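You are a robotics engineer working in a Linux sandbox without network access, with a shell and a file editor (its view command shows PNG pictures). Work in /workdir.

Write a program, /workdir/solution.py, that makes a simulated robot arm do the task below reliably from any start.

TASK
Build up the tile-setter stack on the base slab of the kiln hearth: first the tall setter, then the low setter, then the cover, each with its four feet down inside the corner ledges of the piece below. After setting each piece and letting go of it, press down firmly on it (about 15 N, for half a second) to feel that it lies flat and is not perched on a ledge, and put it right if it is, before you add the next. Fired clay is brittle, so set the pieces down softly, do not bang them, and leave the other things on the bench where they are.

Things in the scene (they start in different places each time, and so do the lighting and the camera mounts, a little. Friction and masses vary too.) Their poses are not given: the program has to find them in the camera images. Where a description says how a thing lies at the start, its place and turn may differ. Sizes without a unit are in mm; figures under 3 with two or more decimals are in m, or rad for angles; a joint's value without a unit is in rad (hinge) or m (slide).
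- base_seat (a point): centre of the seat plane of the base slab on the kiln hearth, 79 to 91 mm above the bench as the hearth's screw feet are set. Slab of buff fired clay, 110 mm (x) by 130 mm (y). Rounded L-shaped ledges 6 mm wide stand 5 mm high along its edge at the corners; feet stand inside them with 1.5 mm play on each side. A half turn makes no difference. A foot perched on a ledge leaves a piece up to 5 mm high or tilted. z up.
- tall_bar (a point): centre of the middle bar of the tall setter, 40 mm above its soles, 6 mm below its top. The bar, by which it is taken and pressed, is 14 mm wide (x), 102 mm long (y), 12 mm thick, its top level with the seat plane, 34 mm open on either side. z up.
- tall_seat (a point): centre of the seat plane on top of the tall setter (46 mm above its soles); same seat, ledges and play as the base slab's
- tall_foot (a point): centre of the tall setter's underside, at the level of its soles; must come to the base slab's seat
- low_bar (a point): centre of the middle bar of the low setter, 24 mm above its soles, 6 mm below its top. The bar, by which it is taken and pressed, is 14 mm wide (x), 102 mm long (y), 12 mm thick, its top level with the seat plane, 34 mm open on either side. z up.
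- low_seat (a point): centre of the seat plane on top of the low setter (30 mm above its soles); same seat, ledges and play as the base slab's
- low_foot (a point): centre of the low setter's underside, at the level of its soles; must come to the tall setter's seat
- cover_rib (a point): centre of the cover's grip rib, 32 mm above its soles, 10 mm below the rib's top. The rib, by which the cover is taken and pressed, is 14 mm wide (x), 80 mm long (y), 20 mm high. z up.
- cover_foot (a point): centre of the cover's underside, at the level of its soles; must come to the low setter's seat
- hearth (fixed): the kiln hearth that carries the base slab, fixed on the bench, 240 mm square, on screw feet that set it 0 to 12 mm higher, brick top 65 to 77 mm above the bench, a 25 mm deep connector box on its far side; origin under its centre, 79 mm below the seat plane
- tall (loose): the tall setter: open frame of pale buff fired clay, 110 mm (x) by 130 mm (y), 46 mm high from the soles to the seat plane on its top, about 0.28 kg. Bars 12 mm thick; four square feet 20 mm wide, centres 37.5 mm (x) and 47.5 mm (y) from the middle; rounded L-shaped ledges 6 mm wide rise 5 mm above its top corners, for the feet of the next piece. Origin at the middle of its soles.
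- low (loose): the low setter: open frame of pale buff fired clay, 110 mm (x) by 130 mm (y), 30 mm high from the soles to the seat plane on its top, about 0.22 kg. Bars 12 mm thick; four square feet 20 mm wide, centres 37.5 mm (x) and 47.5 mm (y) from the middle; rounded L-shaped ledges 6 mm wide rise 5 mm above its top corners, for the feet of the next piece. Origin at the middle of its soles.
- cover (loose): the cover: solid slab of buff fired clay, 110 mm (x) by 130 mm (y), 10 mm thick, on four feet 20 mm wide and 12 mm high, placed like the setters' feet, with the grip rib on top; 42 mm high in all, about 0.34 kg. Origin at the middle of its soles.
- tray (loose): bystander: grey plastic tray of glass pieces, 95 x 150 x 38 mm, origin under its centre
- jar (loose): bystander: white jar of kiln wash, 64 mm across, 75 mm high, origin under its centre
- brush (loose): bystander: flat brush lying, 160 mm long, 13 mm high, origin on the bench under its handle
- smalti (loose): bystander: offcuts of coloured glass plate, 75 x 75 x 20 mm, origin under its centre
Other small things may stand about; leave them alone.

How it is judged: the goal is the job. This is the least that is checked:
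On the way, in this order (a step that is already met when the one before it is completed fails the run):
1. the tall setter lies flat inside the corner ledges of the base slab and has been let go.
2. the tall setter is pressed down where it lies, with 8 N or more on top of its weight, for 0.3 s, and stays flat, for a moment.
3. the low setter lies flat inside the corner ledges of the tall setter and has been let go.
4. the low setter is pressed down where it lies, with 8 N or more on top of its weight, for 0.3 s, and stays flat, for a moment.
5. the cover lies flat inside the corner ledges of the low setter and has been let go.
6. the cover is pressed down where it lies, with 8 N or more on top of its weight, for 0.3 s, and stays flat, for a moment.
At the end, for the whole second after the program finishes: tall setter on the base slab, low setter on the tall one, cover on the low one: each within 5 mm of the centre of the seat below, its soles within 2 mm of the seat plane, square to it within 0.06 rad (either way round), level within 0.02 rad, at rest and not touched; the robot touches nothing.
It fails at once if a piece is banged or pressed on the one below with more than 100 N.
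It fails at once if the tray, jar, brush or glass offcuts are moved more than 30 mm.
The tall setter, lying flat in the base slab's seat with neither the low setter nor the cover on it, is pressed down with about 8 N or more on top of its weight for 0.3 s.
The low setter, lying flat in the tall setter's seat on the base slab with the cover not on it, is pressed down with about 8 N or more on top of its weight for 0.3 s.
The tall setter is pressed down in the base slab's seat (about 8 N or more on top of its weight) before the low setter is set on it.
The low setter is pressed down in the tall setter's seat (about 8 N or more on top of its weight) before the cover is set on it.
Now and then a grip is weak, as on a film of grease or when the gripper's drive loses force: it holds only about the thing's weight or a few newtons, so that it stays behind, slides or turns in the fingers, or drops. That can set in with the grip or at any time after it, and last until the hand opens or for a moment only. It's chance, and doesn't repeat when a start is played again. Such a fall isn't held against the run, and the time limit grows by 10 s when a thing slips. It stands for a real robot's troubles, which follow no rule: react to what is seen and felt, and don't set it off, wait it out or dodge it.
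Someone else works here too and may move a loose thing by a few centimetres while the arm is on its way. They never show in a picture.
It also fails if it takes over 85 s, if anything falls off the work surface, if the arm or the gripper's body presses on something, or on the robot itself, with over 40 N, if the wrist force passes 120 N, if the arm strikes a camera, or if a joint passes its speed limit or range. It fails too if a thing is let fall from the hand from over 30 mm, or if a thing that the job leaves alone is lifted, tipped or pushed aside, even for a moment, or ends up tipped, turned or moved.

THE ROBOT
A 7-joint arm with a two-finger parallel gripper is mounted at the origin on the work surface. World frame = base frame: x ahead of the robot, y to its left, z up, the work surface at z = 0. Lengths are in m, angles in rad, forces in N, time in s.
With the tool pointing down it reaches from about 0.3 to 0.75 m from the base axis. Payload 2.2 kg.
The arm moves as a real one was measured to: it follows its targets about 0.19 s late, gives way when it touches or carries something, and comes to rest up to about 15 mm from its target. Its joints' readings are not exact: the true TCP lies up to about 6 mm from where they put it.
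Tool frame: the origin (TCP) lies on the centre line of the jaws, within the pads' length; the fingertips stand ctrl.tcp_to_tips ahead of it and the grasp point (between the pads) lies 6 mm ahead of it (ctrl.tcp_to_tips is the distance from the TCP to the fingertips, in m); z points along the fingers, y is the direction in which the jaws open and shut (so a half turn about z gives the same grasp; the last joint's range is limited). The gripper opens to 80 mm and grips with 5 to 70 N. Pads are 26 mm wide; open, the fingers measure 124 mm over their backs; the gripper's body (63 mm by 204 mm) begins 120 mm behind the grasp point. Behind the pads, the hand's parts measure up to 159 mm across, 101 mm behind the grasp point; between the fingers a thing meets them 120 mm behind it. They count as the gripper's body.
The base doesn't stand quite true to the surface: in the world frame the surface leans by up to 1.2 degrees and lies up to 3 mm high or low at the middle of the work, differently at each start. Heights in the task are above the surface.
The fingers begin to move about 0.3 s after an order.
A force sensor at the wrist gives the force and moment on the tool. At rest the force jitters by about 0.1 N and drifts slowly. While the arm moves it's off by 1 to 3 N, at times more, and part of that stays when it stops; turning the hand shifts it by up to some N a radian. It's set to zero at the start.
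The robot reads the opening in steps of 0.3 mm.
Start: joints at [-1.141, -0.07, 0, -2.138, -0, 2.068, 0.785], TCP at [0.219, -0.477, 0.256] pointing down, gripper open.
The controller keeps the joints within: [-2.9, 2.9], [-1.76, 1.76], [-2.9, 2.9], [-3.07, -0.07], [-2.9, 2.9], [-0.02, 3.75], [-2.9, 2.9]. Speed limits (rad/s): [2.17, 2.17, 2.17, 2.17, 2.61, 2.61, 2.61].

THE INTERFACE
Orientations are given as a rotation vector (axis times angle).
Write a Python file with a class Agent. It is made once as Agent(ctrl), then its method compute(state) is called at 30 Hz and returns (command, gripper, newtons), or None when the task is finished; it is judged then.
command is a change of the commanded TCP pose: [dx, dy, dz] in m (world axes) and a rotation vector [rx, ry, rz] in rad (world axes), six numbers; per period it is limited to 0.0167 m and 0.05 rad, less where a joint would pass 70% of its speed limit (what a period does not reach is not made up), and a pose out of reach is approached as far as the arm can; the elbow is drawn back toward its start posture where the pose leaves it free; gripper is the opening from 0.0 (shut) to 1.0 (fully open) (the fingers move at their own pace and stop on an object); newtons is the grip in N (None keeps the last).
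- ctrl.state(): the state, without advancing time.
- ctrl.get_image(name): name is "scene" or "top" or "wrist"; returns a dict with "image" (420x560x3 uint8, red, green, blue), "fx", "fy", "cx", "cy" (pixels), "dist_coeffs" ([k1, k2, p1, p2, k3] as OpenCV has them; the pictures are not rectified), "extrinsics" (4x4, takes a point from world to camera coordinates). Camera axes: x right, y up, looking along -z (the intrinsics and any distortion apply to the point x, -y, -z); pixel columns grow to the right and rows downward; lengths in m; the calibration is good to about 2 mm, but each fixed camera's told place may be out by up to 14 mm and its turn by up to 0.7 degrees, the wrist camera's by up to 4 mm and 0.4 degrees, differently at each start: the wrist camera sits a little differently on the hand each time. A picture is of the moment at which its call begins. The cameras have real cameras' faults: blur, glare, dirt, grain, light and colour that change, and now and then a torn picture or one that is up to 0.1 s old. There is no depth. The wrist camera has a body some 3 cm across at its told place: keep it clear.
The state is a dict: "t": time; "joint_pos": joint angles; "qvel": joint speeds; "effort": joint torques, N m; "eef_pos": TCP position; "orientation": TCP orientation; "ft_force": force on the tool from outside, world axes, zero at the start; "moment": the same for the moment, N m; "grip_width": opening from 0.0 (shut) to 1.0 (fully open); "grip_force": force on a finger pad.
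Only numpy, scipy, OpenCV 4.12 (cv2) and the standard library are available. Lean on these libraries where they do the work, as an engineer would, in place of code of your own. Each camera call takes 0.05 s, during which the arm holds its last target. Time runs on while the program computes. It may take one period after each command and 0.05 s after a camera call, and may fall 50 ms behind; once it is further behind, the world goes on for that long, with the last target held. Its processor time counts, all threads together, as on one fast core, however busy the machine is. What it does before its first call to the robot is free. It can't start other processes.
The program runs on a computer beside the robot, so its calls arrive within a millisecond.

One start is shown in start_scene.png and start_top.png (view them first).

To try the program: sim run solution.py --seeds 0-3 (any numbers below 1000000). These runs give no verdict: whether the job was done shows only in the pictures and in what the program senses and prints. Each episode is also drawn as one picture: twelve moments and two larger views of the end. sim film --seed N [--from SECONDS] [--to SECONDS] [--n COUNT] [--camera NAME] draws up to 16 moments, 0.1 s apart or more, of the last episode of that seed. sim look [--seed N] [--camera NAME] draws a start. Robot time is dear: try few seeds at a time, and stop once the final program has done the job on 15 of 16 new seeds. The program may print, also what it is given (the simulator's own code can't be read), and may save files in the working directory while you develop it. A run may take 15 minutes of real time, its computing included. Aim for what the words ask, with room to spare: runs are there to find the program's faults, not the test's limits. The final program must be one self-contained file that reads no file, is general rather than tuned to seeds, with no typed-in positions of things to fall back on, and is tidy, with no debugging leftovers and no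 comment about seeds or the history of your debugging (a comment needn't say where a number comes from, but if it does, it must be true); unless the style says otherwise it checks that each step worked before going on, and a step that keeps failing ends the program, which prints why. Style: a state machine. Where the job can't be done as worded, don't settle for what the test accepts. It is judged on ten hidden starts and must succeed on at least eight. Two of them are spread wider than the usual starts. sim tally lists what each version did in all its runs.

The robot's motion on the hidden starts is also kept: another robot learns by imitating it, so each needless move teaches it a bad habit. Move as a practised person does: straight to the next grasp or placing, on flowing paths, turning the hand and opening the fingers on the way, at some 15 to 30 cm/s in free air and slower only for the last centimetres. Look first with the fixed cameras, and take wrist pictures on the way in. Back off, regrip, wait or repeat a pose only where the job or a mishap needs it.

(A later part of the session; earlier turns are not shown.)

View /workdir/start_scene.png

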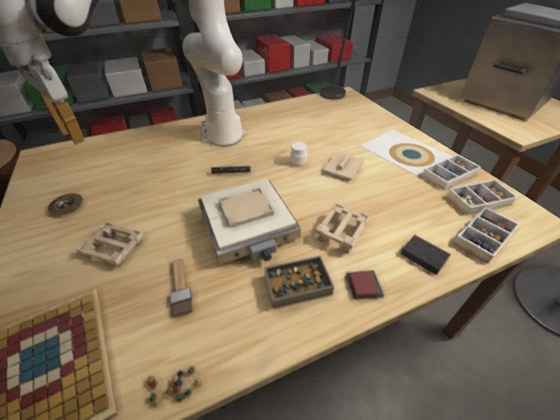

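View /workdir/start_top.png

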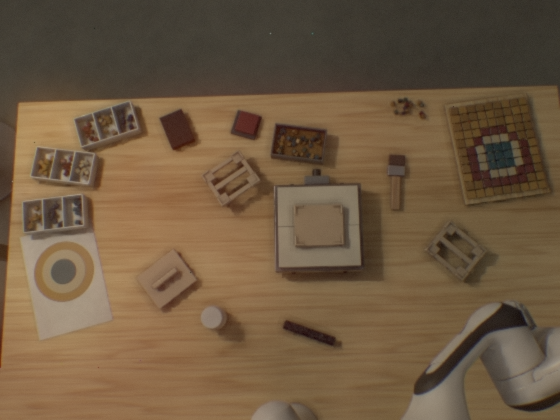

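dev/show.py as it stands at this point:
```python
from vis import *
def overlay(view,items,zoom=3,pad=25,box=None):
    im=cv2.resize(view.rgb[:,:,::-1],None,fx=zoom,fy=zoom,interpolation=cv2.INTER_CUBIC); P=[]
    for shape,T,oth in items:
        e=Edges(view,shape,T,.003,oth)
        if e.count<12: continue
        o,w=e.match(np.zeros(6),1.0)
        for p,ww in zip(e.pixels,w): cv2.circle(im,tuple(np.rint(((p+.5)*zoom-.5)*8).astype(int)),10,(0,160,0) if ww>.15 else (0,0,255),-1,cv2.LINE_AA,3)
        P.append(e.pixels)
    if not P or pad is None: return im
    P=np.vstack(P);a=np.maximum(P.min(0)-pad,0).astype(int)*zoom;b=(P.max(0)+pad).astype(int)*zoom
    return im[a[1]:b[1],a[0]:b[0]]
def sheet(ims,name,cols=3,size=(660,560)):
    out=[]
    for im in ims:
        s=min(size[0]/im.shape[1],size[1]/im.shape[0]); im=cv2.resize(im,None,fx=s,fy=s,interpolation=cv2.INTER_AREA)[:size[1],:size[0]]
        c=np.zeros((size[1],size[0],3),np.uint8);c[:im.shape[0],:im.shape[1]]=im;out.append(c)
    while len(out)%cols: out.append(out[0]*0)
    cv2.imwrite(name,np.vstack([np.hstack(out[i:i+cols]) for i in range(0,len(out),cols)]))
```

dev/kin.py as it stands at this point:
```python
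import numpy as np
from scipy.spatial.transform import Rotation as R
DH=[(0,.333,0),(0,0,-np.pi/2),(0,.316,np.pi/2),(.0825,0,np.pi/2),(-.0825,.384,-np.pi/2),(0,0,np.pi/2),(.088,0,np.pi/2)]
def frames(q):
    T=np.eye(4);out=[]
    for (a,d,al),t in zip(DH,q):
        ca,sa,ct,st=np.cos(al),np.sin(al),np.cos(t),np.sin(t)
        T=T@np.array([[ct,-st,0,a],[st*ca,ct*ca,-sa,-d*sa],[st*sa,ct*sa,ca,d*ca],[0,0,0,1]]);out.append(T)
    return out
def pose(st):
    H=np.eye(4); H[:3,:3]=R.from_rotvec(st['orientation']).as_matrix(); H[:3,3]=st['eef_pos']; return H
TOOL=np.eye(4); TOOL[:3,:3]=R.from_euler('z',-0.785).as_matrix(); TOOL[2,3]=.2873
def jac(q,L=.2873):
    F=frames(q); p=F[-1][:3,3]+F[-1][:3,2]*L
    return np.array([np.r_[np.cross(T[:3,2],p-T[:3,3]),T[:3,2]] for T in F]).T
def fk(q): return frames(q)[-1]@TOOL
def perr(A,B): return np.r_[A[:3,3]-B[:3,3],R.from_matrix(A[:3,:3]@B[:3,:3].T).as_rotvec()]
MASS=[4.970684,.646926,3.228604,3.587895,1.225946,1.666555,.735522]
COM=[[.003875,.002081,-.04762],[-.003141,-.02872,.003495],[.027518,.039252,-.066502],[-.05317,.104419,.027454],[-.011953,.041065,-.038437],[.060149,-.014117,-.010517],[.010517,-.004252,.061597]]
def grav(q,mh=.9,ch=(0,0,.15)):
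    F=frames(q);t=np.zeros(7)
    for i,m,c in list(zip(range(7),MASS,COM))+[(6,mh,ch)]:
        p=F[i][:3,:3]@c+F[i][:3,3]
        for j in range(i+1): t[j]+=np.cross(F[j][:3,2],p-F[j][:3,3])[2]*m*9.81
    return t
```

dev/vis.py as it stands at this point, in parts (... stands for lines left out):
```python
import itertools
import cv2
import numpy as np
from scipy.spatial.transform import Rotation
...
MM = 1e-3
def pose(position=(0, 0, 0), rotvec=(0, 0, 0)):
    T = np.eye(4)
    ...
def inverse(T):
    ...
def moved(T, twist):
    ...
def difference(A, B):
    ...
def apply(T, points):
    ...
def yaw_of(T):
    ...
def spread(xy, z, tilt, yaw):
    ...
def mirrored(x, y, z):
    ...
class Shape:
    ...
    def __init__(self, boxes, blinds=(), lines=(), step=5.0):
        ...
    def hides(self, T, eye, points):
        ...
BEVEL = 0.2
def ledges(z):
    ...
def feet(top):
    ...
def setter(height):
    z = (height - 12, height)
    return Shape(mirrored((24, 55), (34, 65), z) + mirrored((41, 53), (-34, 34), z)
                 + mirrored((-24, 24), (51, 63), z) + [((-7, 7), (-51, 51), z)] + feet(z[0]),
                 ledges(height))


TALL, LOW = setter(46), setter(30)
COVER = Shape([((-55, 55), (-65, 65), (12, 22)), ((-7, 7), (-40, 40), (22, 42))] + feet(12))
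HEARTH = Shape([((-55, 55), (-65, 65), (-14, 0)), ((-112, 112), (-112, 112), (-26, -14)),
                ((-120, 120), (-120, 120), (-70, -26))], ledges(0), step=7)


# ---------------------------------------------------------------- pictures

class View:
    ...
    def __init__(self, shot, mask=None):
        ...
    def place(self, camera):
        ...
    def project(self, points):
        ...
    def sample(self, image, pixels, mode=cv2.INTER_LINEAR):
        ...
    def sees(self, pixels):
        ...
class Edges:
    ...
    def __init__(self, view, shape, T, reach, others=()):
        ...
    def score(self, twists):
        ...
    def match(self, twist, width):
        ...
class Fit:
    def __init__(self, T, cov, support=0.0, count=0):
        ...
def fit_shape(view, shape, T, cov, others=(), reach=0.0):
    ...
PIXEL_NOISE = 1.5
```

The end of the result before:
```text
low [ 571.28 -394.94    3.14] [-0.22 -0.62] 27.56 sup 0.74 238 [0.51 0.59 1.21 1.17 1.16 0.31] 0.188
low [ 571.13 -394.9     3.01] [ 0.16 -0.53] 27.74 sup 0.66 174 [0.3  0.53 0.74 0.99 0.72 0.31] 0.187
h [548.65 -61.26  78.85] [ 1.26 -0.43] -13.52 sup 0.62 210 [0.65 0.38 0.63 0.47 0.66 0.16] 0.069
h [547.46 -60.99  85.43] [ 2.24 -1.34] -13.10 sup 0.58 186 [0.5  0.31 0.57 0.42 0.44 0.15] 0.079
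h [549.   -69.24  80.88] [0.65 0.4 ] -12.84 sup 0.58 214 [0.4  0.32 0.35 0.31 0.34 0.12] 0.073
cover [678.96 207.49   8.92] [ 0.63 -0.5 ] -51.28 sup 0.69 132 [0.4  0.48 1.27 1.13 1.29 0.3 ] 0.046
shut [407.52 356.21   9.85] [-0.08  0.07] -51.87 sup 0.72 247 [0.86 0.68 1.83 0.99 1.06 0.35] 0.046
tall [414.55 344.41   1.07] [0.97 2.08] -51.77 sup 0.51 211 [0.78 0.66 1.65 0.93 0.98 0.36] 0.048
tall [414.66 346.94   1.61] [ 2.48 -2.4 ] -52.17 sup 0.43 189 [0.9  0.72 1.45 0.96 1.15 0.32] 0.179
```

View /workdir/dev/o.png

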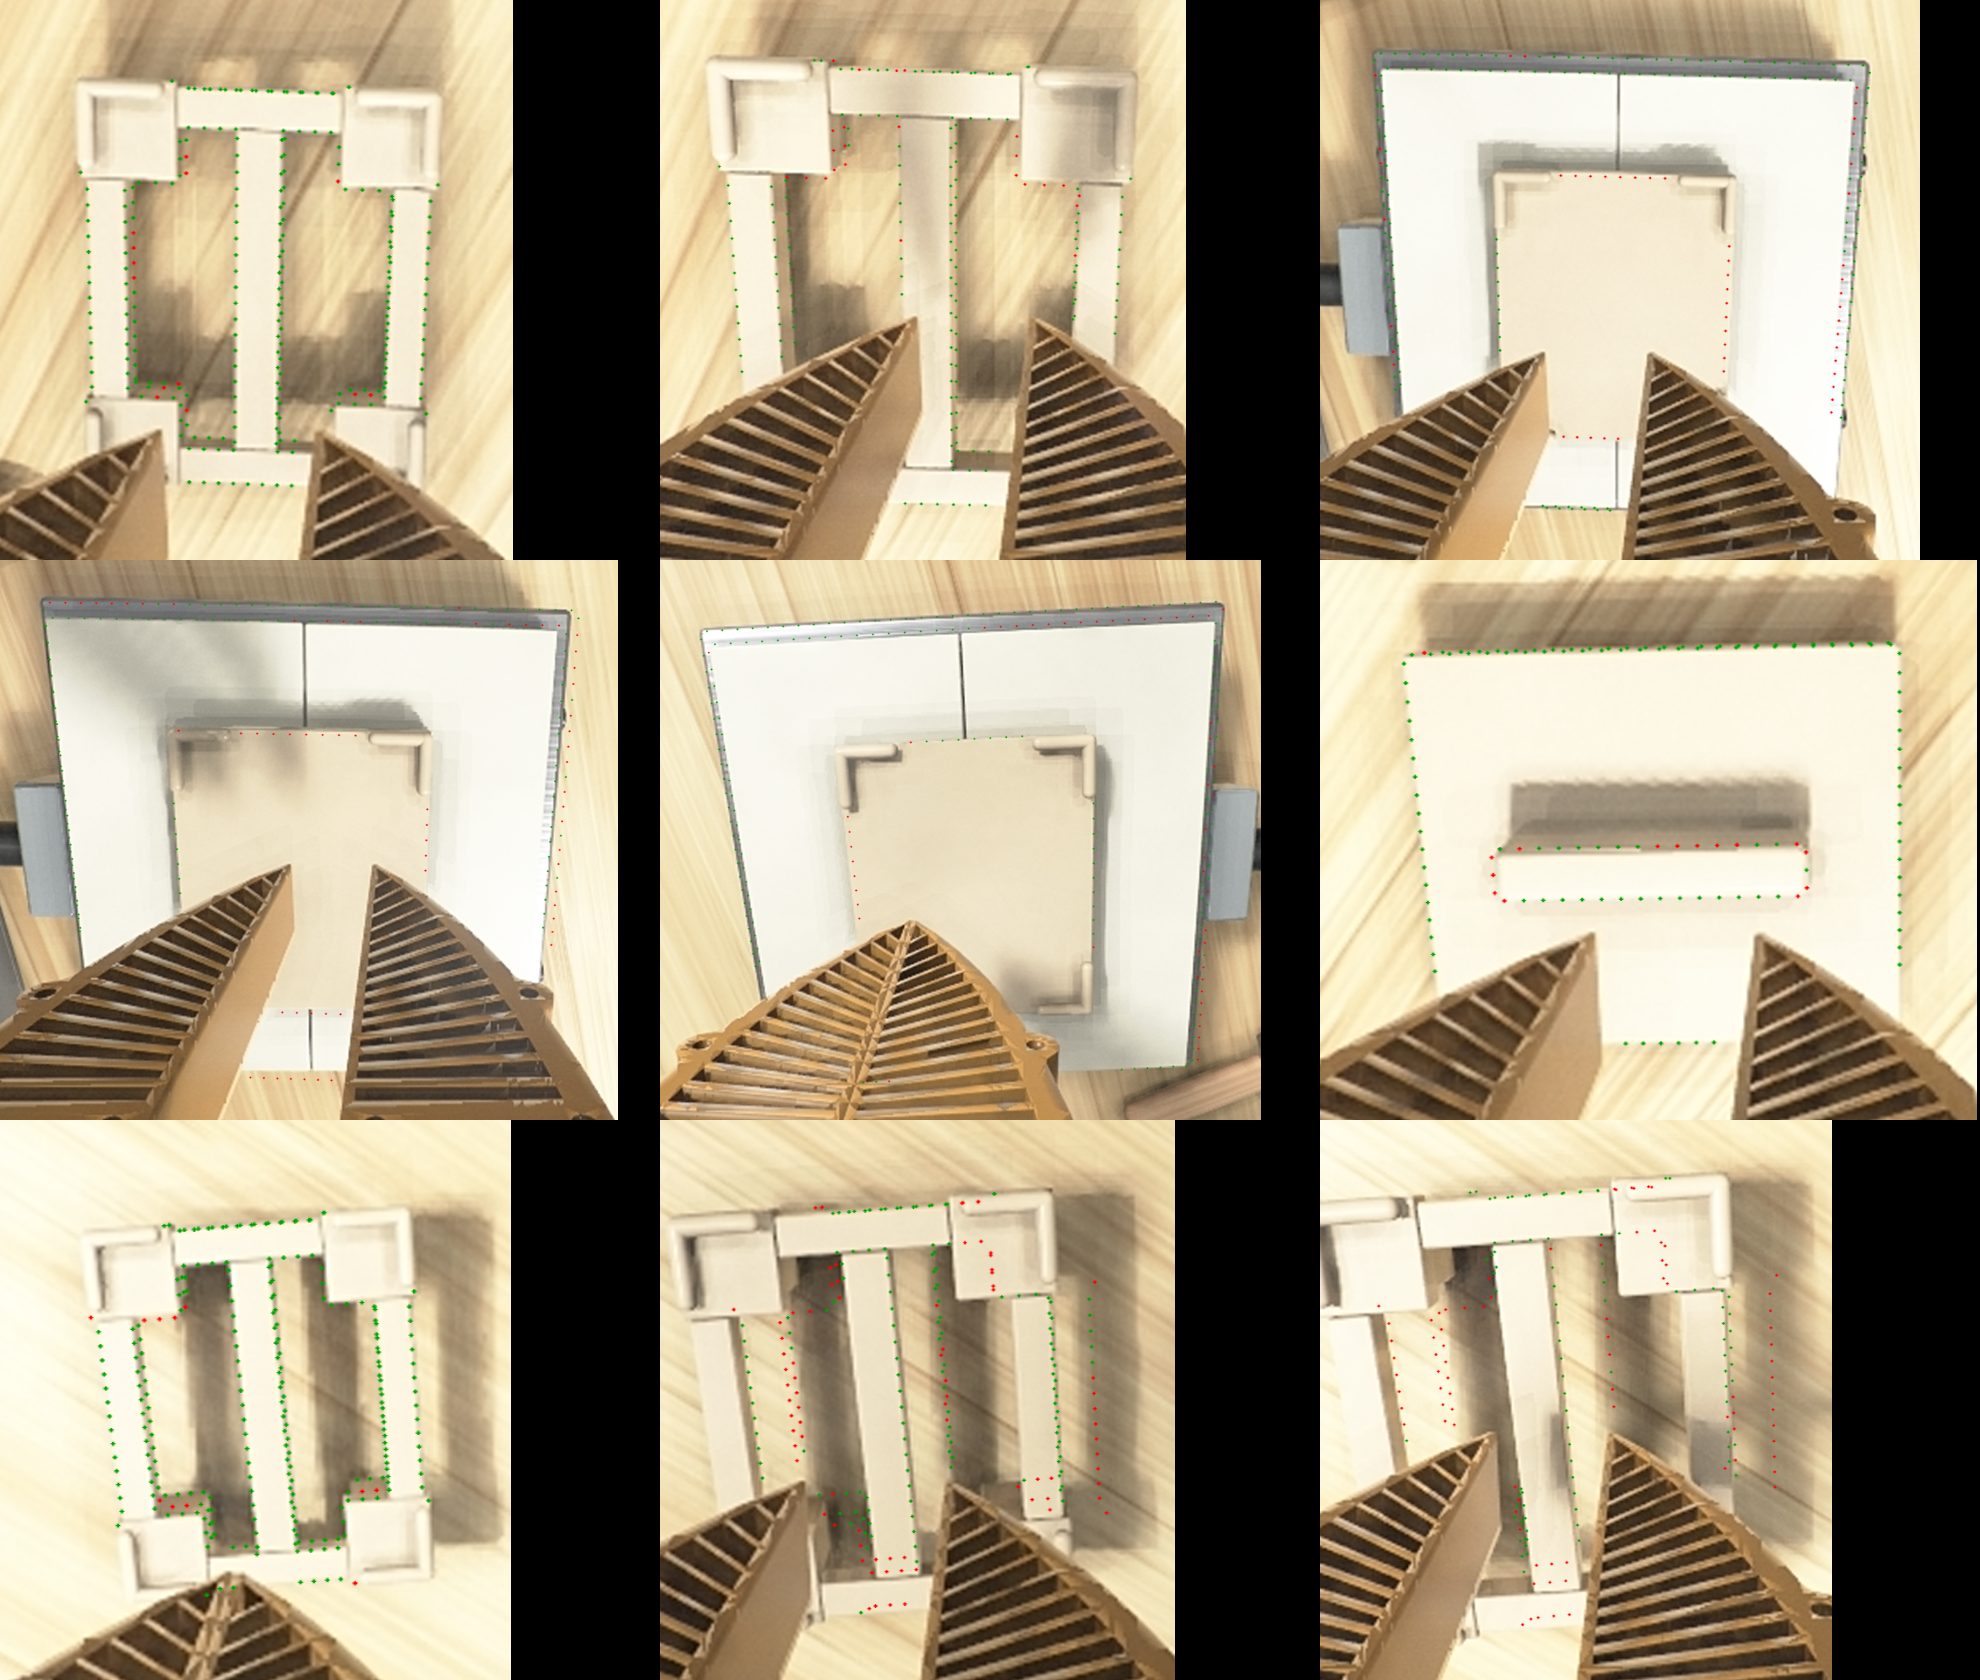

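```bash
cd /workdir/dev; cat > g.py <<'E'
from show import *
import vis,pickle,time
exec(open('f.py').read().split('I=[]')[0])
V={i:View(ims[i][3],fmask(ims[i][2]['grip_width'])) for i in range(13) if i!=11}
def hearth(bx,by,c,cz,bz=-14,sx=55,sy=65): return Shape([((-sx, sx), (-sy, sy), (bz, 0)), ((-bx, bx), (-by, by), (cz, bz)),((-c, c), (-c, c), (-70, cz))], ledges(0), step=7)
T0={3:pose([.548,-.061,.085],[0,0,-.23]),4:pose([.548,-.061,.085],[0,0,-.23]),10:pose([.549,-.069,.085],[0,0,-.23]),12:pose([.549,-.069,.085],[0,0,-.23])}
def ev(p,pr=False):
    sh=hearth(*p);s=0;I=[]
    for i in T0:
        f=fit_shape(V[i],sh,T0[i],spread(5,4,1,2),reach=.004); f=fit_shape(V[i],sh,f.T,spread(5,4,1,2)); s+=f.support
        if pr:
            print(f.T[:3,3]*1e3,np.degrees(f.T[:2,2]),'%.2f'%np.degrees(yaw_of(f.T)),'sup %.2f'%f.support,f.count); I.append(overlay(V[i],[(sh,f.T,())]))
            P=sh.points[f.edges.keep]*1e3;A=sh.along[f.edges.keep]; keys=[tuple(np.round(np.where(a>0,0,p),1)) for p,a in zip(P,A)]
            for k in sorted(set(keys)):
                m=np.array([kk==k for kk in keys])
                if m.sum()>4: 
                    ax=int(abs(k[1])>abs(k[0])); Jm=(f.edges.jacobian[m,:3]@f.T[:3,ax])*np.sign(k[ax])
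                    print('    ',np.array(k),m.sum(),'out %.2f mm'%(np.median(f.res[m]/Jm)*1e3),'w %.2f'%f.w[m].mean())
    if pr: sheet(I,'o.png',2,(900,760))
    return s/4
r=sorted([(ev((b,b,120,cz)),b,cz) for b in (108,109,110,111,112) for cz in (-20,-22,-24,-26,-29,-32)])[::-1]
print(r[:8]); ev((r[0][1],r[0][1],120,r[0][2]),True)
E
python3 g.py
```

View /workdir/dev/o.png

```text
[(0.7582770022900065, 109, -32), (0.7386996019320089, 110, -29), (0.6833508136613435, 109, -29), (0.6738337935762029, 110, -32), (0.6607962144447344, 111, -32), (0.6519034089391842, 110, -26), (0.643476364252706, 111, -29), (0.6413341682986906, 111, -26)]
[546.32 -62.97  85.44] [-0.55 -0.16] -13.40 sup 0.74 209
     [-119.8    0.   -32.2] 27 out 0.12 mm w 0.57
     [-108.8    0.   -14.2] 24 out -0.08 mm w 0.44
     [-54.8   0.   -0.2] 10 out -0.11 mm w 0.27
     [   0.  -119.8  -32.2] 34 out -0.21 mm w 0.47
     [   0.  -108.8  -14.2] 31 out 0.06 mm w 0.82
     [  0.  -64.8  -0.2] 8 out 0.06 mm w 0.69
     [ 0.  64.8 -0.2] 5 out 0.33 mm w 0.22
     [  0.  108.8 -14.2] 6 out 0.42 mm w 0.63
     [  0.  119.8 -32.2] 7 out -0.50 mm w 0.61
     [54.8  0.  -0.2] 9 out -0.15 mm w 0.71
     [108.8   0.  -14.2] 23 out 0.01 mm w 0.85
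     [119.8   0.  -32.2] 25 out 0.06 mm w 0.45
[546.41 -62.77  85.59] [-0.08 -0.67] -13.33 sup 0.74 184
     [-119.8    0.   -32.2] 23 out 0.08 mm w 0.66
     [-108.8    0.   -14.2] 20 out -0.22 mm w 0.40
     [-54.8   0.   -0.2] 6 out 0.17 mm w 0.24
     [   0.  -119.8  -32.2] 34 out -0.00 mm w 0.55
     [   0.  -108.8  -14.2] 31 out 0.03 mm w 0.74
     [  0.  -64.8  -0.2] 8 out -0.18 mm w 0.41
     [ 0.  64.8 -0.2] 5 out -0.75 mm w 0.20
     [  0.  108.8 -14.2] 6 out 0.11 mm w 0.59
     [54.8  0.  -0.2] 7 out -0.40 mm w 0.48
     [108.8   0.  -14.2] 21 out 0.38 mm w 0.58
     [119.8   0.  -32.2] 23 out -0.20 mm w 0.75
[547.85 -69.12  85.57] [ 0.09 -0.47] -13.30 sup 0.77 213
     [-119.8    0.   -32.2] 24 out 0.19 mm w 0.68
     [-108.8    0.   -14.2] 22 out -0.28 mm w 0.58
     [-54.8   0.   -0.2] 8 out -0.19 mm w 0.30
     [   0.  -108.8  -14.2] 9 out -0.03 mm w 0.70
     [ 0.  64.8 -0.2] 8 out 0.06 mm w 0.30
     [  0.  108.8 -14.2] 31 out -0.04 mm w 0.64
     [  0.  119.8 -32.2] 34 out 0.02 mm w 0.69
     [54.8  0.  -0.2] 11 out -0.25 mm w 0.60
     [108.8   0.  -14.2] 31 out -0.00 mm w 0.86
     [119.8   0.  -32.2] 34 out 0.10 mm w 0.44
[547.84 -69.    84.98] [-0.26 -0.38] -13.35 sup 0.78 182
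     [-108.8    0.   -14.2] 19 out 0.02 mm w 0.82
     [-54.8   0.   -0.2] 6 out -0.18 mm w 0.27
     [   0.  -108.8  -14.2] 7 out -0.25 mm w 0.57
     [ 0.  64.8 -0.2] 8 out -0.04 mm w 0.36
     [  0.  108.8 -14.2] 31 out 0.03 mm w 0.51
     [  0.  119.8 -32.2] 34 out -0.03 mm w 0.69
     [54.8  0.  -0.2] 11 out -0.04 mm w 0.76
     [108.8   0.  -14.2] 31 out -0.11 mm w 0.77
     [119.8   0.  -32.2] 34 out 0.15 mm w 0.58
```

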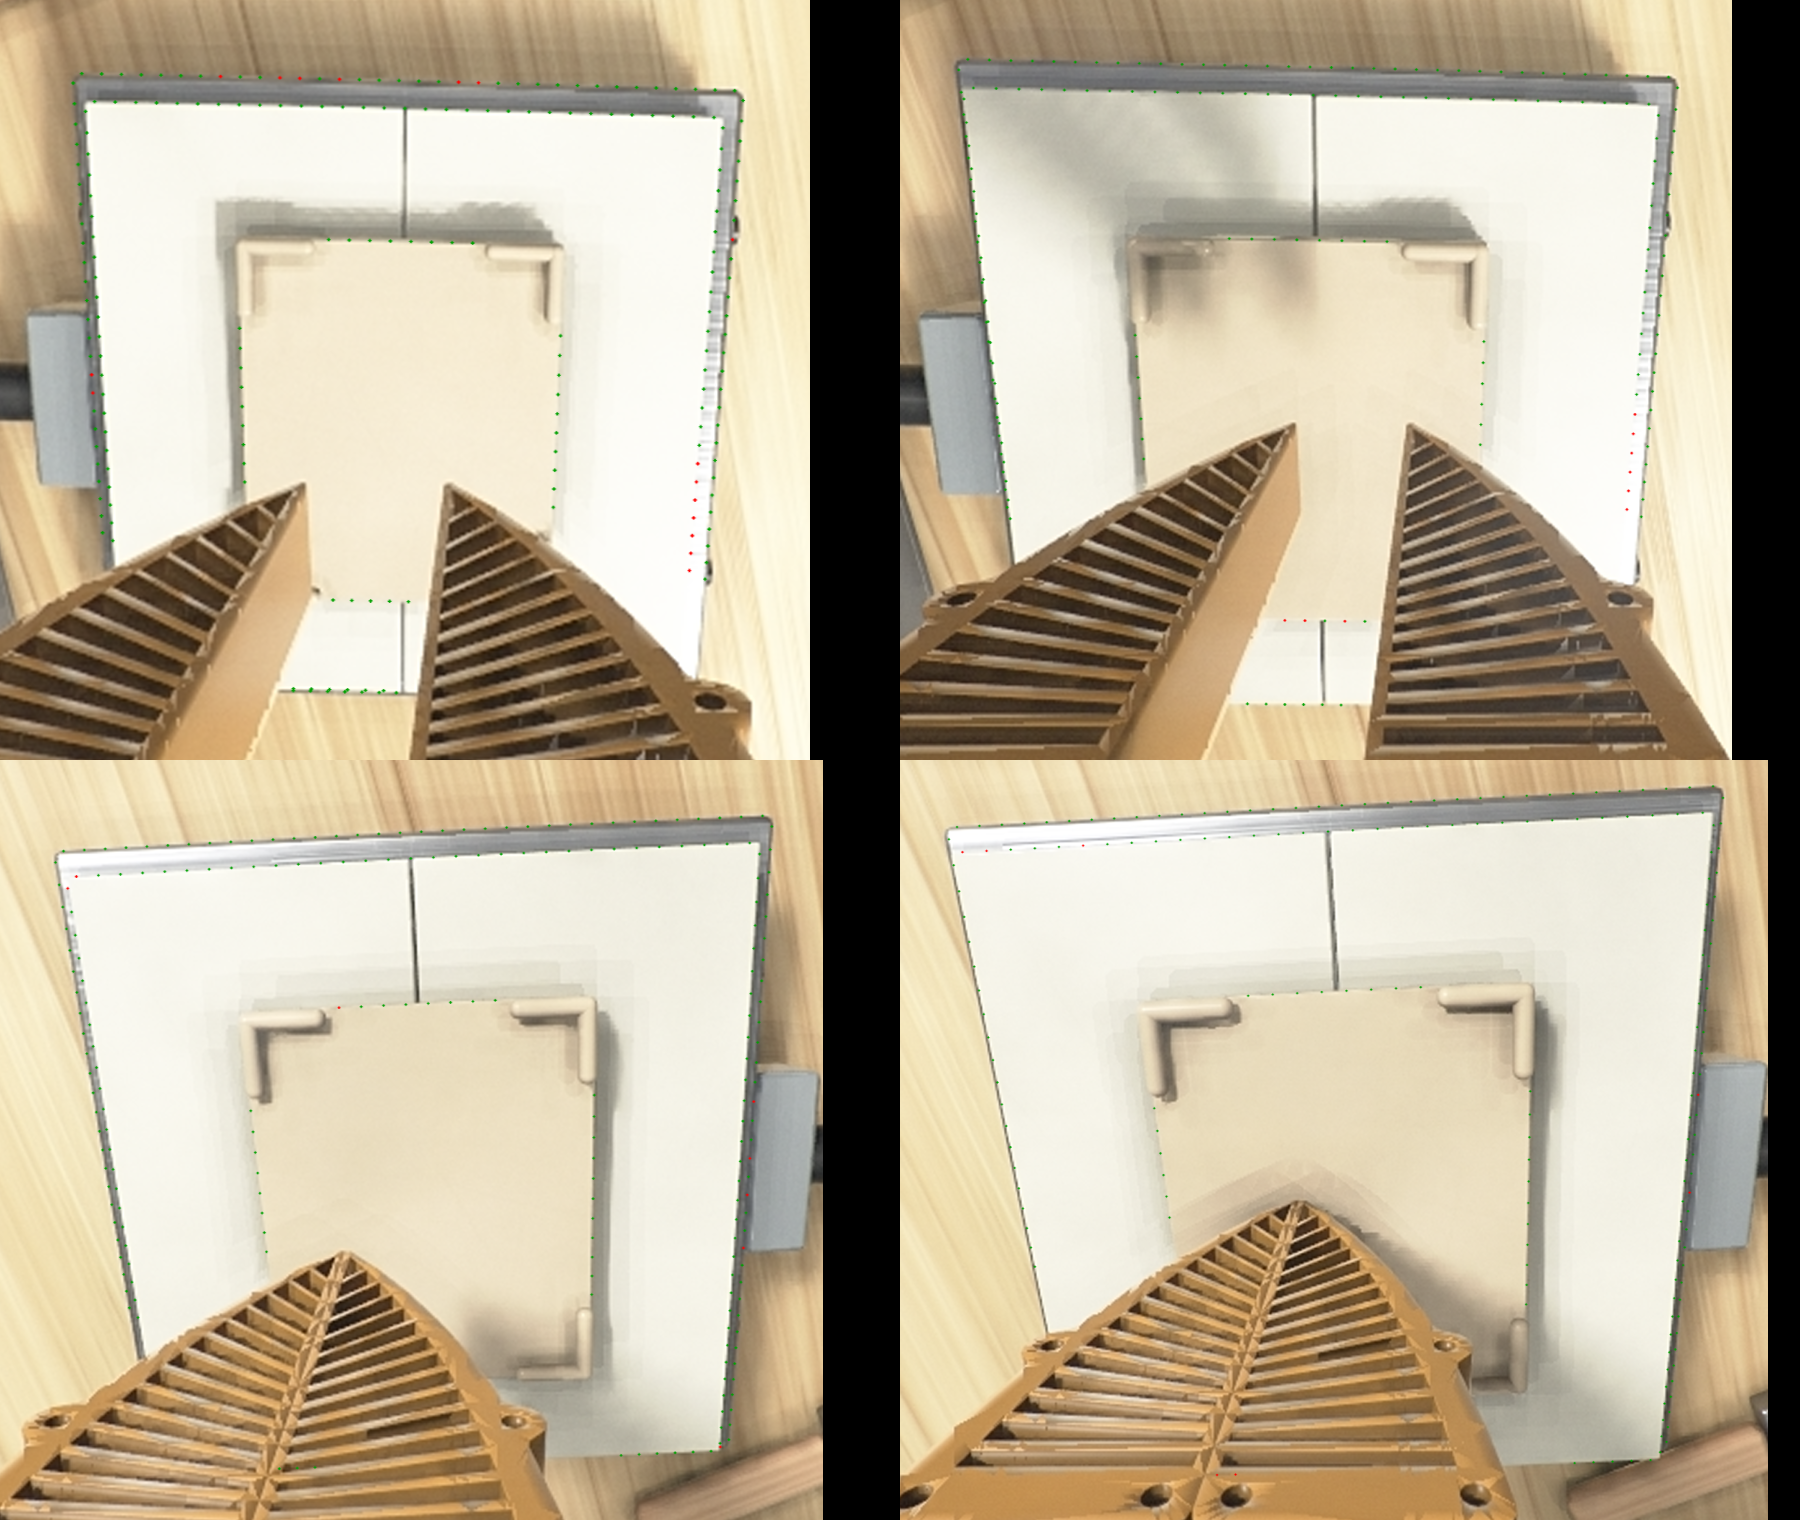

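```bash
cd /workdir/dev; python3 - <<'E'
s=open('vis.py').read()
s=s.replace("((-112, 112), (-112, 112), (-26, -14))","((-109, 109), (-109, 109), (-32, -14))").replace("(-70, -26)","(-70, -32)").replace("mirrored((24, 55), (34, 65), z) + mirrored((41, 53), (-34, 34), z)","mirrored((25, 55), (35, 65), z) + mirrored((41, 53), (-35, 35), z)").replace("mirrored((-24, 24)","mirrored((-25, 25)")
s+='''

CELL = 2.5 * MM


class Stencil:
    """A shape's upper edges seen from above, as maps of edge direction for a fan of turns."""

    def __init__(self, shape, lowest, yaws):
        upper = (shape.points[:, 2] > lowest * MM) & (shape.along[:, 2] == 0)
        points = (shape.points[upper, None] + np.linspace(-2, 2, 5)[:, None] * MM * shape.along[upper, None])
        heading = np.arctan2(shape.along[upper, 1], shape.along[upper, 0]).repeat(5)
        points = points.reshape(-1, 3)
        self.half = int(np.hypot(points[:, 0], points[:, 1]).max() / CELL) + 3
        self.yaws, self.maps = yaws, []
        for yaw in yaws:
            cells = apply(pose(rotvec=(0, 0, yaw)), points)[:, :2] / CELL + self.half
            fine = np.zeros((4 * self.half + 1,) * 2 + (2,), np.float32)
            normal = 2 * (heading + yaw) + np.pi
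            np.add.at(fine, tuple(np.rint(2 * cells).astype(int).T), np.c_[np.cos(normal), np.sin(normal)])
            self.maps.append(cv2.GaussianBlur(fine, (0, 0), 1.2)[::2, ::2] * 4 / len(points))

    def scan(self, view, centre, extent, height, count):
        """The best (score, x, y, yaw) matches within extent of centre, on a level plane."""
        xs, ys = (c + CELL * np.arange(-n, n + 1)
                  for c, n in zip(centre, (np.array(extent) / CELL).astype(int) + self.half))
        pixels = view.project(np.stack(np.broadcast_arrays(xs[:, None], ys, height), -1))
        blur = CELL * view.K[0, 0] / (view.eye[2] - height) / 2
        plan = view.sample(cv2.GaussianBlur(view.colour, (0, 0), max(blur, 0.5)), pixels)
        gx, gy = (cv2.Sobel(plan, -1, *order, scale=1 / 8) for order in ((0, 1), (1, 0)))
        xx, yy, xy = (cv2.transform(a, np.ones((1, 3))) for a in (gx * gx, gy * gy, gx * gy))
        seen = cv2.erode(view.sample(view.mask, pixels, cv2.INTER_NEAREST), np.ones((5, 5)))
        field = np.dstack([xx - yy, 2 * xy]) * (seen / (xx + yy + 0.025 ** 2))[..., None]
        field = (field - cv2.GaussianBlur(field, (0, 0), 3)).astype(np.float32)
        scores = np.array([cv2.matchTemplate(field, m, cv2.TM_CCORR) for m in self.maps])
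        best, matches = scores.max(0), []
        for _ in range(count):
            _, score, _, (j, i) = cv2.minMaxLoc(best)
            matches.append((score, xs[i + self.half], ys[j + self.half], self.yaws[scores[:, i, j].argmax()]))
            cv2.circle(best, (j, i), int(0.03 / CELL), -1, -1)
        return matches
'''
open('vis.py','w').write(s)
E
cat > h.py <<'E'
from show import *
import pickle,time,glob
np.set_printoptions(precision=3,suppress=True,linewidth=200)
fs=sorted(glob.glob('data/p0_*'),key=lambda f:int(f.split('_')[2][:-4]))
Y=np.radians(np.arange(0,180,5))
SS,SC,SH=Stencil(LOW,29,Y),Stencil(COVER,21,Y),Stencil(HEARTH,-15,np.radians(np.arange(-45,45,2.5)))
for f in fs:
    d=pickle.load(open(f,'rb')); v=View(d['im'][0][1]); t0=time.process_time()
    h=SH.scan(v,(.55,0),(.2,.25),.075,2); t1=time.process_time()
    s=SS.scan(v,(.53,0),(.3,.62),.038,4); c=SC.scan(v,(.53,0),(.3,.62),.028,4)
    print(f,'%.2f %.2f'%(t1-t0,time.process_time()-t1))
    for n,x in zip('hsc',(h,s,c)): print('  ',n,*np.array(x))
E
python3 h.py
```

```text
data/p0_0_1131.pkl 1.32 4.45
   h [ 0.305  0.552 -0.062 -0.262] [ 0.189  0.543 -0.105 -0.218]
   s [ 0.345  0.575 -0.39   0.436] [0.271 0.42  0.365 2.182] [ 0.153  0.718 -0.598  0.087] [ 0.15   0.62  -0.372  0.436]
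   c [0.294 0.688 0.205 2.182] [ 0.256  0.578 -0.393  0.436] [ 0.205  0.705 -0.578  0.087] [ 0.197  0.745 -0.598  0.087]
data/p0_1_1132.pkl 1.26 4.43
   h [0.29  0.525 0.013 0.218] [ 0.182  0.535 -0.025  0.218]
   s [0.326 0.56  0.365 0.524] [ 0.295  0.528 -0.302  1.658] [ 0.167  0.703 -0.57   0.087] [ 0.156  0.75  -0.562  0.087]
   c [0.25  0.413 0.233 0.698] [ 0.217  0.53  -0.305  1.658] [ 0.205  0.693 -0.573  0.087] [0.205 0.562 0.367 0.611]
data/p0_2_1639.pkl 1.07 4.61
   h [ 0.313  0.54  -0.06  -0.218] [ 0.187  0.59  -0.07  -0.218]
   s [0.352 0.665 0.2   0.349] [0.299 0.545 0.367 1.745] [0.175 0.635 0.19  0.349] [ 0.153  0.73  -0.595  0.087]
   c [ 0.287  0.373 -0.283  2.88 ] [0.258 0.667 0.203 0.349] [0.234 0.547 0.37  1.745] [ 0.19   0.715 -0.565  1.658]
data/p0_4_1640.pkl 1.10 4.75
   h [ 0.31   0.515 -0.077  0.044] [ 0.208  0.518 -0.122  0.044]
   s [0.357 0.623 0.247 0.698] [0.34  0.393 0.31  2.618] [0.167 0.588 0.217 0.698] [ 0.147  0.72  -0.61   0.087]
   c [0.276 0.625 0.25  0.698] [ 0.257  0.488 -0.408  2.531] [0.238 0.59  0.217 0.698] [ 0.237  0.72  -0.59   0.087]
data/p0_3_1642.pkl 1.37 4.63
   h [ 0.282  0.552 -0.043 -0.218] [ 0.142  0.6   -0.055 -0.218]
   s [0.361 0.663 0.203 3.054] [ 0.33   0.503 -0.283  1.134] [0.169 0.615 0.208 3.054] [ 0.158  0.745 -0.588  0.087]
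   c [0.283 0.665 0.203 3.054] [ 0.238  0.505 -0.285  1.134] [0.213 0.435 0.292 0.96 ] [ 0.206  0.688 -0.598  0.087]
data/p0_5_1644.pkl 1.05 4.44
   h [ 0.276  0.55  -0.022 -0.131] [ 0.205  0.545 -0.07  -0.131]
   s [ 0.306  0.368 -0.385  1.571] [0.258 0.478 0.333 1.571] [ 0.168  0.703 -0.593  0.087] [ 0.157  0.73  -0.615  0.087]
   c [0.255 0.645 0.273 1.658] [ 0.215  0.693 -0.573  0.087] [ 0.202  0.37  -0.388  1.571] [ 0.192  0.733 -0.593  0.087]
data/p0_6_2178.pkl 1.17 4.35
   h [ 0.303  0.538 -0.062 -0.044] [ 0.167  0.59  -0.065 -0.044]
   s [0.364 0.615 0.15  1.309] [0.333 0.395 0.398 0.524] [0.178 0.6   0.105 1.222] [0.165 0.645 0.14  1.309]
   c [0.281 0.618 0.15  1.222] [ 0.256  0.383 -0.41   1.658] [0.237 0.398 0.4   0.524] [0.196 0.603 0.105 1.309]
data/p0_9_2610.pkl 1.27 5.04
   h [ 0.267  0.513 -0.022 -0.131] [ 0.169  0.515  0.018 -0.087]
   s [0.345 0.54  0.193 1.571] [0.324 0.557 0.405 0.524] [0.162 0.54  0.145 1.484] [ 0.159  0.745 -0.593  0.175]
   c [ 0.265  0.413 -0.328  0.   ] [0.26  0.542 0.195 1.571] [0.258 0.56  0.41  0.524] [0.227 0.545 0.147 1.571]
data/p0_7_2613.pkl 1.22 4.42
   h [ 0.315  0.53  -0.015  0.131] [0.185 0.525 0.025 0.131]
   s [0.343 0.61  0.24  1.396] [0.302 0.488 0.435 0.785] [ 0.163  0.743 -0.605  0.087] [0.152 0.603 0.193 1.396]
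   c [0.275 0.613 0.242 1.396] [ 0.263  0.745 -0.61   0.087] [ 0.243  0.435 -0.367  1.658] [ 0.223  0.718 -0.588  0.087]
data/p0_8_2616.pkl 1.05 4.19
   h [ 0.331  0.573 -0.058  0.131] [ 0.187  0.58  -0.103  0.131]
   s [0.365 0.418 0.23  0.698] [ 0.316  0.445 -0.4    0.698] [0.154 0.455 0.26  0.698] [ 0.153  0.73  -0.595  0.087]
   c [0.246 0.648 0.185 1.484] [ 0.231  0.728 -0.573  0.087] [0.228 0.42  0.23  0.698] [ 0.209  0.445 -0.403  0.698]
data/p0_10_3105.pkl 1.07 4.73
   h [ 0.296  0.523 -0.052  0.175] [ 0.2    0.53  -0.092  0.175]
   s [0.32  0.425 0.323 2.705] [ 0.313  0.505 -0.445  0.96 ] [ 0.162  0.733 -0.585  0.175] [ 0.143  0.688 -0.618  0.087]
   c [0.249 0.663 0.26  2.007] [ 0.212  0.72  -0.565  1.658] [0.205 0.425 0.325 2.705] [ 0.188  0.508 -0.448  0.96 ]
data/p0_11_3722.pkl 1.53 5.49
   h [ 0.299  0.5   -0.045 -0.218] [ 0.161  0.548 -0.055 -0.218]
   s [0.359 0.655 0.208 1.745] [ 0.281  0.328 -0.403  3.054] [0.16  0.623 0.205 1.658] [0.151 0.645 0.158 1.745]
   c [0.28  0.515 0.32  0.873] [0.245 0.657 0.208 1.658] [ 0.22   0.73  -0.598  0.087] [ 0.202  0.345 -0.398  3.054]
data/p0_12_3725.pkl 1.29 4.73
   h [ 0.274  0.525  0.003 -0.175] [ 0.157  0.535  0.055 -0.175]
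   s [0.326 0.54  0.355 0.262] [ 0.282  0.413 -0.425  1.396] [0.155 0.532 0.385 0.175] [ 0.149  0.715 -0.59   0.087]
   c [0.253 0.355 0.393 2.094] [ 0.233  0.718 -0.593  0.087] [ 0.221  0.728 -0.562  1.658] [ 0.218  0.613 -0.603  0.087]
data/p0_13_3729.pkl 1.60 4.41
   h [ 0.326  0.575 -0.007 -0.131] [ 0.203  0.57  -0.052 -0.131]
   s [ 0.382  0.445 -0.263  2.793] [0.277 0.378 0.38  1.92 ] [ 0.153  0.432 -0.295  2.793] [ 0.143  0.455 -0.233  2.793]
   c [ 0.26   0.445 -0.265  2.793] [0.257 0.598 0.278 0.96 ] [ 0.205  0.76  -0.59   0.087] [ 0.198  0.435 -0.295  2.793]
data/p0_14_4038.pkl 1.31 4.12
   h [ 0.288  0.555 -0.043  0.175] [ 0.202  0.548 -0.003  0.175]
   s [0.375 0.36  0.265 1.134] [0.35  0.535 0.212 0.175] [0.184 0.33  0.278 1.134] [0.178 0.505 0.208 0.175]
   c [0.264 0.537 0.215 0.175] [0.25  0.363 0.265 1.134] [ 0.231  0.545 -0.288  1.92 ] [ 0.22   0.72  -0.565  0.087]
data/p0_15_4734.pkl 1.05 4.92
   h [ 0.277  0.52  -0.077  0.   ] [ 0.2    0.523 -0.037  0.   ]
   s [0.332 0.378 0.268 2.967] [ 0.314  0.343 -0.328  0.524] [ 0.141  0.523 -0.007  1.571] [ 0.138  0.805 -0.015  0.262]
   c [0.283 0.578 0.292 2.967] [0.241 0.378 0.27  2.967] [ 0.207  0.695 -0.52   1.658] [ 0.199  0.703 -0.588  1.658]
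```

```bash
cd /workdir/dev; cat > t.py <<'E'
import numpy as np,cv2,time,scipy.fft as F
cv2.setNumThreads(1)
def tm(f,n=20):
    f();t=time.process_time()
    for _ in range(n): f()
    return (time.process_time()-t)/n*1e3
for sh in ((256,480),(256,512),(128,128),(112,112)):
    a=(np.random.rand(*sh)+1j).astype(np.complex64);b=np.dstack([a.real,a.imag]).copy(); h=F.rfft2(a.real)
    print(sh,tm(lambda:F.ifft2(a*a)),tm(lambda:cv2.idft(b)),tm(lambda:F.irfft2(h*h+h*h)))
im=np.random.randint(0,255,(420,560,3),np.uint8)
print(tm(lambda:cv2.log(im.astype(np.float32)+20)), tm(lambda:cv2.LUT(im,np.arange(256,dtype=np.float32))))
f=im.astype(np.float32);print(tm(lambda:cv2.transform(f,np.eye(3))))
E
python3 t.py; lscpu | head -20
cat > probe2.py <<'E'
import numpy as np,time,cv2
class Agent:
    def __init__(s,c): s.c=c;s.k=0
    def compute(s,st):
        t0=time.process_time();w0=time.time()
        d=[0,0,.03,0,.06,0,.1,0,.2,0,0,.4,0,0,0,0,0,0,0,0,0][s.k]
        if s.k in (14,16,18): s.c.get_image('wrist'); d={14:0,16:.08,18:.16}[s.k]
        t0=time.process_time()
        a=np.random.rand(200,200)
        while time.process_time()-t0<d: np.sin(a)
        print(s.k,'%.3f'%st['t'],d,'%.3f'%s.c.state()['t']); s.k+=1
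        return None if s.k>20 else (np.zeros(6),1,None)
E
cd ..; sim run dev/probe2.py --seeds 0
```

```text
(256, 480) 1.3404717999999982 0.6270610999999926 0.9371596000000038
(256, 512) 1.5523520499999943 0.6935504999999953 0.9906706999999958
(128, 128) 0.21064495000000516 0.12369740000000017 0.1504920500000062
(112, 112) 0.1486498499999933 0.14718074999999775 0.14314939999999776
4.145043749999999 0.8121170000000011
0.28868720000000403
seed 0: ran (2.21 s, 0.09 s of it while the program computed)
  peaks (forces smoothed over 0.04 s; joint_speed as a share of its limit): {'wrist_N': 0.06, 'joint_speed': 0.0}
  printed:
    0 0.000 0 0.000
    1 0.033 0 0.033
    2 0.067 0.03 0.067
    3 0.100 0 0.100
    4 0.133 0.06 0.133
    5 0.167 0 0.167
    6 0.200 0.1 0.200
    7 0.233 0 0.233
    8 0.267 0.2 0.267
    9 0.300 0 0.300
    10 0.333 0 0.333
    11 0.367 0.4 0.458
    12 0.492 0 0.492
    13 0.525 0 0.525
    14 0.558 0 0.608
    15 0.642 0 0.642
    16 0.675 0.08 0.725
    17 0.758 0 0.758
    18 0.792 0.16 0.842
    19 0.875 0 0.875
    20 0.908 0 0.908
seed 0 drawn, picture: /workdir/pics/film_18_0.png
1 run
bash: lscpu: command not found
```

```bash
cd /workdir/dev; cat > arm.py <<'E'
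"""Offline stand-in for the arm, identified from the probe log (only for tuning the servo)."""
from kin import *
KQ=np.array([40,30,50,25,35,25,10.]);DQ=np.array([4,6,5,5,3,2,1.]);KX=np.array([400]*3+[15.]*3);DX=np.array([37]*3+[2.]*3)
INER=[(.70,.70,.009),(.008,.028,.026),(.037,.036,.011),(.026,.02,.028),(.036,.029,.009),(.002,.004,.005),(.012,.01,.005)]
def mass(q,load=0):
    F=frames(q);M=np.eye(7)*.1
    for i,m,c,I in list(zip(range(7),MASS,COM,INER))+[(6,1.0,(0,0,.15),(.005,.003,.003)),(6,load,(0,0,.3),(0,0,0))]:
        p=F[i][:3,:3]@c+F[i][:3,3];Jv=np.zeros((3,7));Jw=np.zeros((3,7))
        for j in range(i+1): Jw[:,j]=F[j][:3,2];Jv[:,j]=np.cross(F[j][:3,2],p-F[j][:3,3])
        M+=m*Jv.T@Jv+Jw.T@F[i][:3,:3]@np.diag(I)@F[i][:3,:3].T@Jw
    return M
Q0=np.array([-1.141,-.07,0,-2.138,0,2.068,.785])
class Arm:
    def __init__(s,fr=1.,bias=None,delay=.075,q=Q0):
        s.q=q.copy();s.v=np.zeros(7);s.qd=q.copy();s.T=fk(q);s.t=0;s.hist=[(-9,q.copy())]
        s.F=np.array([.85,1.15,.5,1.15,1.15,.6,.38])*fr;s.bias=np.zeros(7) if bias is None else bias;s.delay=delay;s.load=0;s.f=np.zeros(7);s.force=lambda T:np.zeros(3);s.ft=np.zeros(3)
    def command(s,d):
        d=np.array(d,float);d[:3]*=min(1,.0167/(np.linalg.norm(d[:3])+1e-12));d[3:]*=min(1,.05/(np.linalg.norm(d[3:])+1e-12))
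        s.T=s.T.copy();s.T[:3,3]+=d[:3];s.T[:3,:3]=R.from_rotvec(d[3:]).as_matrix()@s.T[:3,:3]
        J=jac(s.qd);q=s.qd+(np.eye(7)-np.linalg.pinv(J)@J)@(np.eye(7)[2]*-s.qd[2])*.022
        for _ in range(2): q=q+np.linalg.pinv(jac(q))@perr(s.T,fk(q))
        s.qd=q;s.hist.append((s.t,q));s.hist=s.hist[-8:];s.run(1/30)
    def run(s,T):
        n=round(T*120);dt=T/n
        J=jac(s.q,.107);K=np.diag(KQ)+J.T@(KX[:,None]*J);D=np.diag(DQ)+J.T@(DX[:,None]*J);M=mass(s.q,s.load);Jt=jac(s.q)[:3];A=np.linalg.inv(M+dt*D*.5)*dt
        for _ in range(n):
            qd=[q for t,q in s.hist if t<=s.t-s.delay+1e-6][-1]
            s.ft=np.array([0,0,-9.81*s.load])
            v=s.v+A@(K@(qd-s.q)-D@s.v+s.bias+Jt.T@s.ft+s.f)
            for _ in range(12):
                for j in range(7):
                    f=min(max(s.f[j]-v[j]/A[j,j],-s.F[j]),s.F[j]);v+=A[:,j]*(f-s.f[j]);s.f[j]=f
            s.v=v;s.q=s.q+v*dt;s.t+=dt
    def state(s):
        T=fk(s.q);return dict(t=s.t,joint_pos=s.q.copy(),qvel=s.v.copy(),eef_pos=T[:3,3],orientation=R.from_matrix(T[:3,:3]).as_rotvec(),ft_force=s.ft,grip_width=1)
if __name__=='__main__':
    import pickle
    np.set_printoptions(precision=2,suppress=True,linewidth=200)
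    log,ims=pickle.load(open('data/p1.pkl','rb'));a=Arm();p=log[0][0]['eef_pos'];y=-1.141;err=[]
    for i,(st,P,Y,g) in enumerate(log[:680]):
        if st['t']-a.t>.02: a.run(st['t']-a.t)
        e=perr(fk(a.q),pose(st));err.append(e)
        if i%20==0: print('%.1f'%a.t,e[:3]*1e3,np.degrees(e[3:]),a.q-st['joint_pos'])
        a.command(np.r_[P-p,0,0,Y-y]);p,y=P,Y
    print(np.std(err,0)*1e3)
E
time python3 arm.py
```

```text
0.0 [-0.06  0.03  0.13] [-0.01 -0.01 -0.  ] [-0. -0. -0. -0.  0.  0. -0.]
0.7 [7.97 2.81 2.21] [-0.18 -0.16 -0.08] [ 0.    0.    0.01  0.01  0.   -0.    0.02]
1.3 [ 2.66 -2.67 -0.03] [ 0.13 -0.08 -0.48] [-0.01  0.01  0.01  0.02 -0.   -0.01  0.01]
2.0 [ 0.85 -0.99  1.88] [ 0.12 -0.27 -0.46] [-0.02  0.    0.02  0.   -0.   -0.    0.01]
2.7 [ 2.37 -1.21 -1.3 ] [ 0.17 -0.56 -0.5 ] [-0.02  0.01  0.02  0.   -0.    0.01  0.01]
3.4 [ 2.36 -0.38  1.63] [ 0.43 -0.56 -0.55] [-0.02  0.    0.03  0.01 -0.   -0.    0.01]
4.1 [ 2.78 -0.52  3.23] [ 0.3  -0.62 -0.43] [-0.03 -0.    0.03  0.01 -0.01 -0.    0.01]
4.8 [-4.67  6.49  8.24] [ 0.01 -0.3  -1.58] [-0.02 -0.03  0.03 -0.03 -0.01 -0.    0.04]
5.5 [-1.96  2.93  6.74] [-0.11 -0.44 -1.03] [-0.03 -0.02  0.03 -0.01  0.   -0.    0.02]
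6.2 [ 1.04 -0.46  5.02] [ 0.   -0.5  -0.25] [-0.03 -0.01  0.02  0.    0.   -0.    0.  ]
6.9 [ 0.55 -0.19  4.35] [ 0.03 -0.43 -0.19] [-0.02 -0.01  0.02  0.    0.   -0.    0.  ]
7.5 [ 2.68 -0.11  2.36] [ 0.12 -0.63 -0.21] [-0.02 -0.    0.02  0.    0.    0.01  0.  ]
8.2 [ 1.94 -0.05  3.36] [ 0.13 -0.49 -0.2 ] [-0.02 -0.01  0.02  0.    0.    0.    0.  ]
8.9 [3.03 5.06 3.89] [ 0.21 -0.57  0.49] [-0.01 -0.    0.02  0.    0.    0.   -0.  ]
9.6 [4.58 5.73 1.1 ] [ 0.11 -0.07  0.91] [-0.01  0.02  0.02  0.03 -0.01 -0.01 -0.  ]
10.2 [1.1  1.33 3.4 ] [ 0.3  -0.24  0.02] [-0.02 -0.    0.03  0.   -0.01 -0.    0.01]
11.0 [0.6  1.87 2.55] [ 0.47 -0.13 -0.09] [-0.03 -0.    0.04  0.   -0.01 -0.    0.01]
11.6 [2.3  3.41 2.27] [ 0.82 -0.19 -0.2 ] [-0.03  0.    0.04  0.01 -0.01  0.    0.01]
12.3 [2.55 1.97 2.06] [ 0.35 -0.29 -0.02] [-0.03  0.    0.04  0.01 -0.03 -0.    0.01]
13.0 [-4.59  3.19  6.4 ] [ 0.4  -0.24  1.16] [-0.04 -0.02  0.06 -0.02 -0.03  0.    0.  ]
13.7 [-5.23  0.09  5.28] [ 0.18 -0.38  1.49] [-0.05 -0.02  0.06 -0.02 -0.01  0.   -0.01]
14.3 [0.57 2.09 3.55] [ 0.49 -0.26  0.13] [-0.05 -0.01  0.05 -0.    0.    0.   -0.  ]
15.1 [0.59 2.3  3.54] [ 0.5  -0.27 -0.01] [-0.04 -0.    0.04  0.    0.    0.    0.  ]
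15.7 [0.18 3.14 0.39] [ 0.58  0.06 -0.06] [-0.04  0.    0.04  0.    0.    0.01  0.  ]
16.4 [-0.52  2.51  1.79] [ 0.45  0.17 -0.06] [-0.04 -0.    0.04  0.    0.   -0.    0.  ]
17.1 [-3.55 -0.92 11.92] [ 0.15  0.05 -0.04] [-0.04 -0.03  0.04  0.    0.   -0.02 -0.  ]
17.8 [-2.33 -0.29  3.63] [ 0.27  0.02 -0.02] [-0.03 -0.01  0.03 -0.    0.01 -0.   -0.  ]
18.5 [-2.3  -0.3   2.92] [ 0.26  0.1  -0.02] [-0.03 -0.01  0.03 -0.    0.01 -0.   -0.  ]
19.2 [-0.47 -5.48  1.67] [ 0.51 -0.13  0.81] [-0.03 -0.01  0.02 -0.01  0.01  0.01 -0.03]
19.8 [-0.71 -5.12  0.39] [ 0.4  -0.2   1.03] [-0.02 -0.    0.01 -0.    0.01  0.   -0.04]
20.5 [-0.49  1.2   2.65] [ 0.27 -0.16  0.22] [-0.01 -0.01  0.01 -0.    0.   -0.   -0.01]
21.3 [-0.84  0.82  2.65] [ 0.23 -0.13  0.19] [-0.   -0.01  0.   -0.    0.   -0.   -0.01]
21.9 [-0.74  0.65  2.5 ] [ 0.18 -0.13  0.18] [ 0.   -0.01 -0.   -0.    0.   -0.   -0.01]
22.6 [-0.7   0.52  2.53] [ 0.14 -0.12  0.18] [ 0.   -0.01 -0.   -0.    0.   -0.   -0.01]
[2.76 2.43 2.28 3.66 3.72 9.77]

real	0m3.832s
user	0m4.389s
sys	0m0.052s
```

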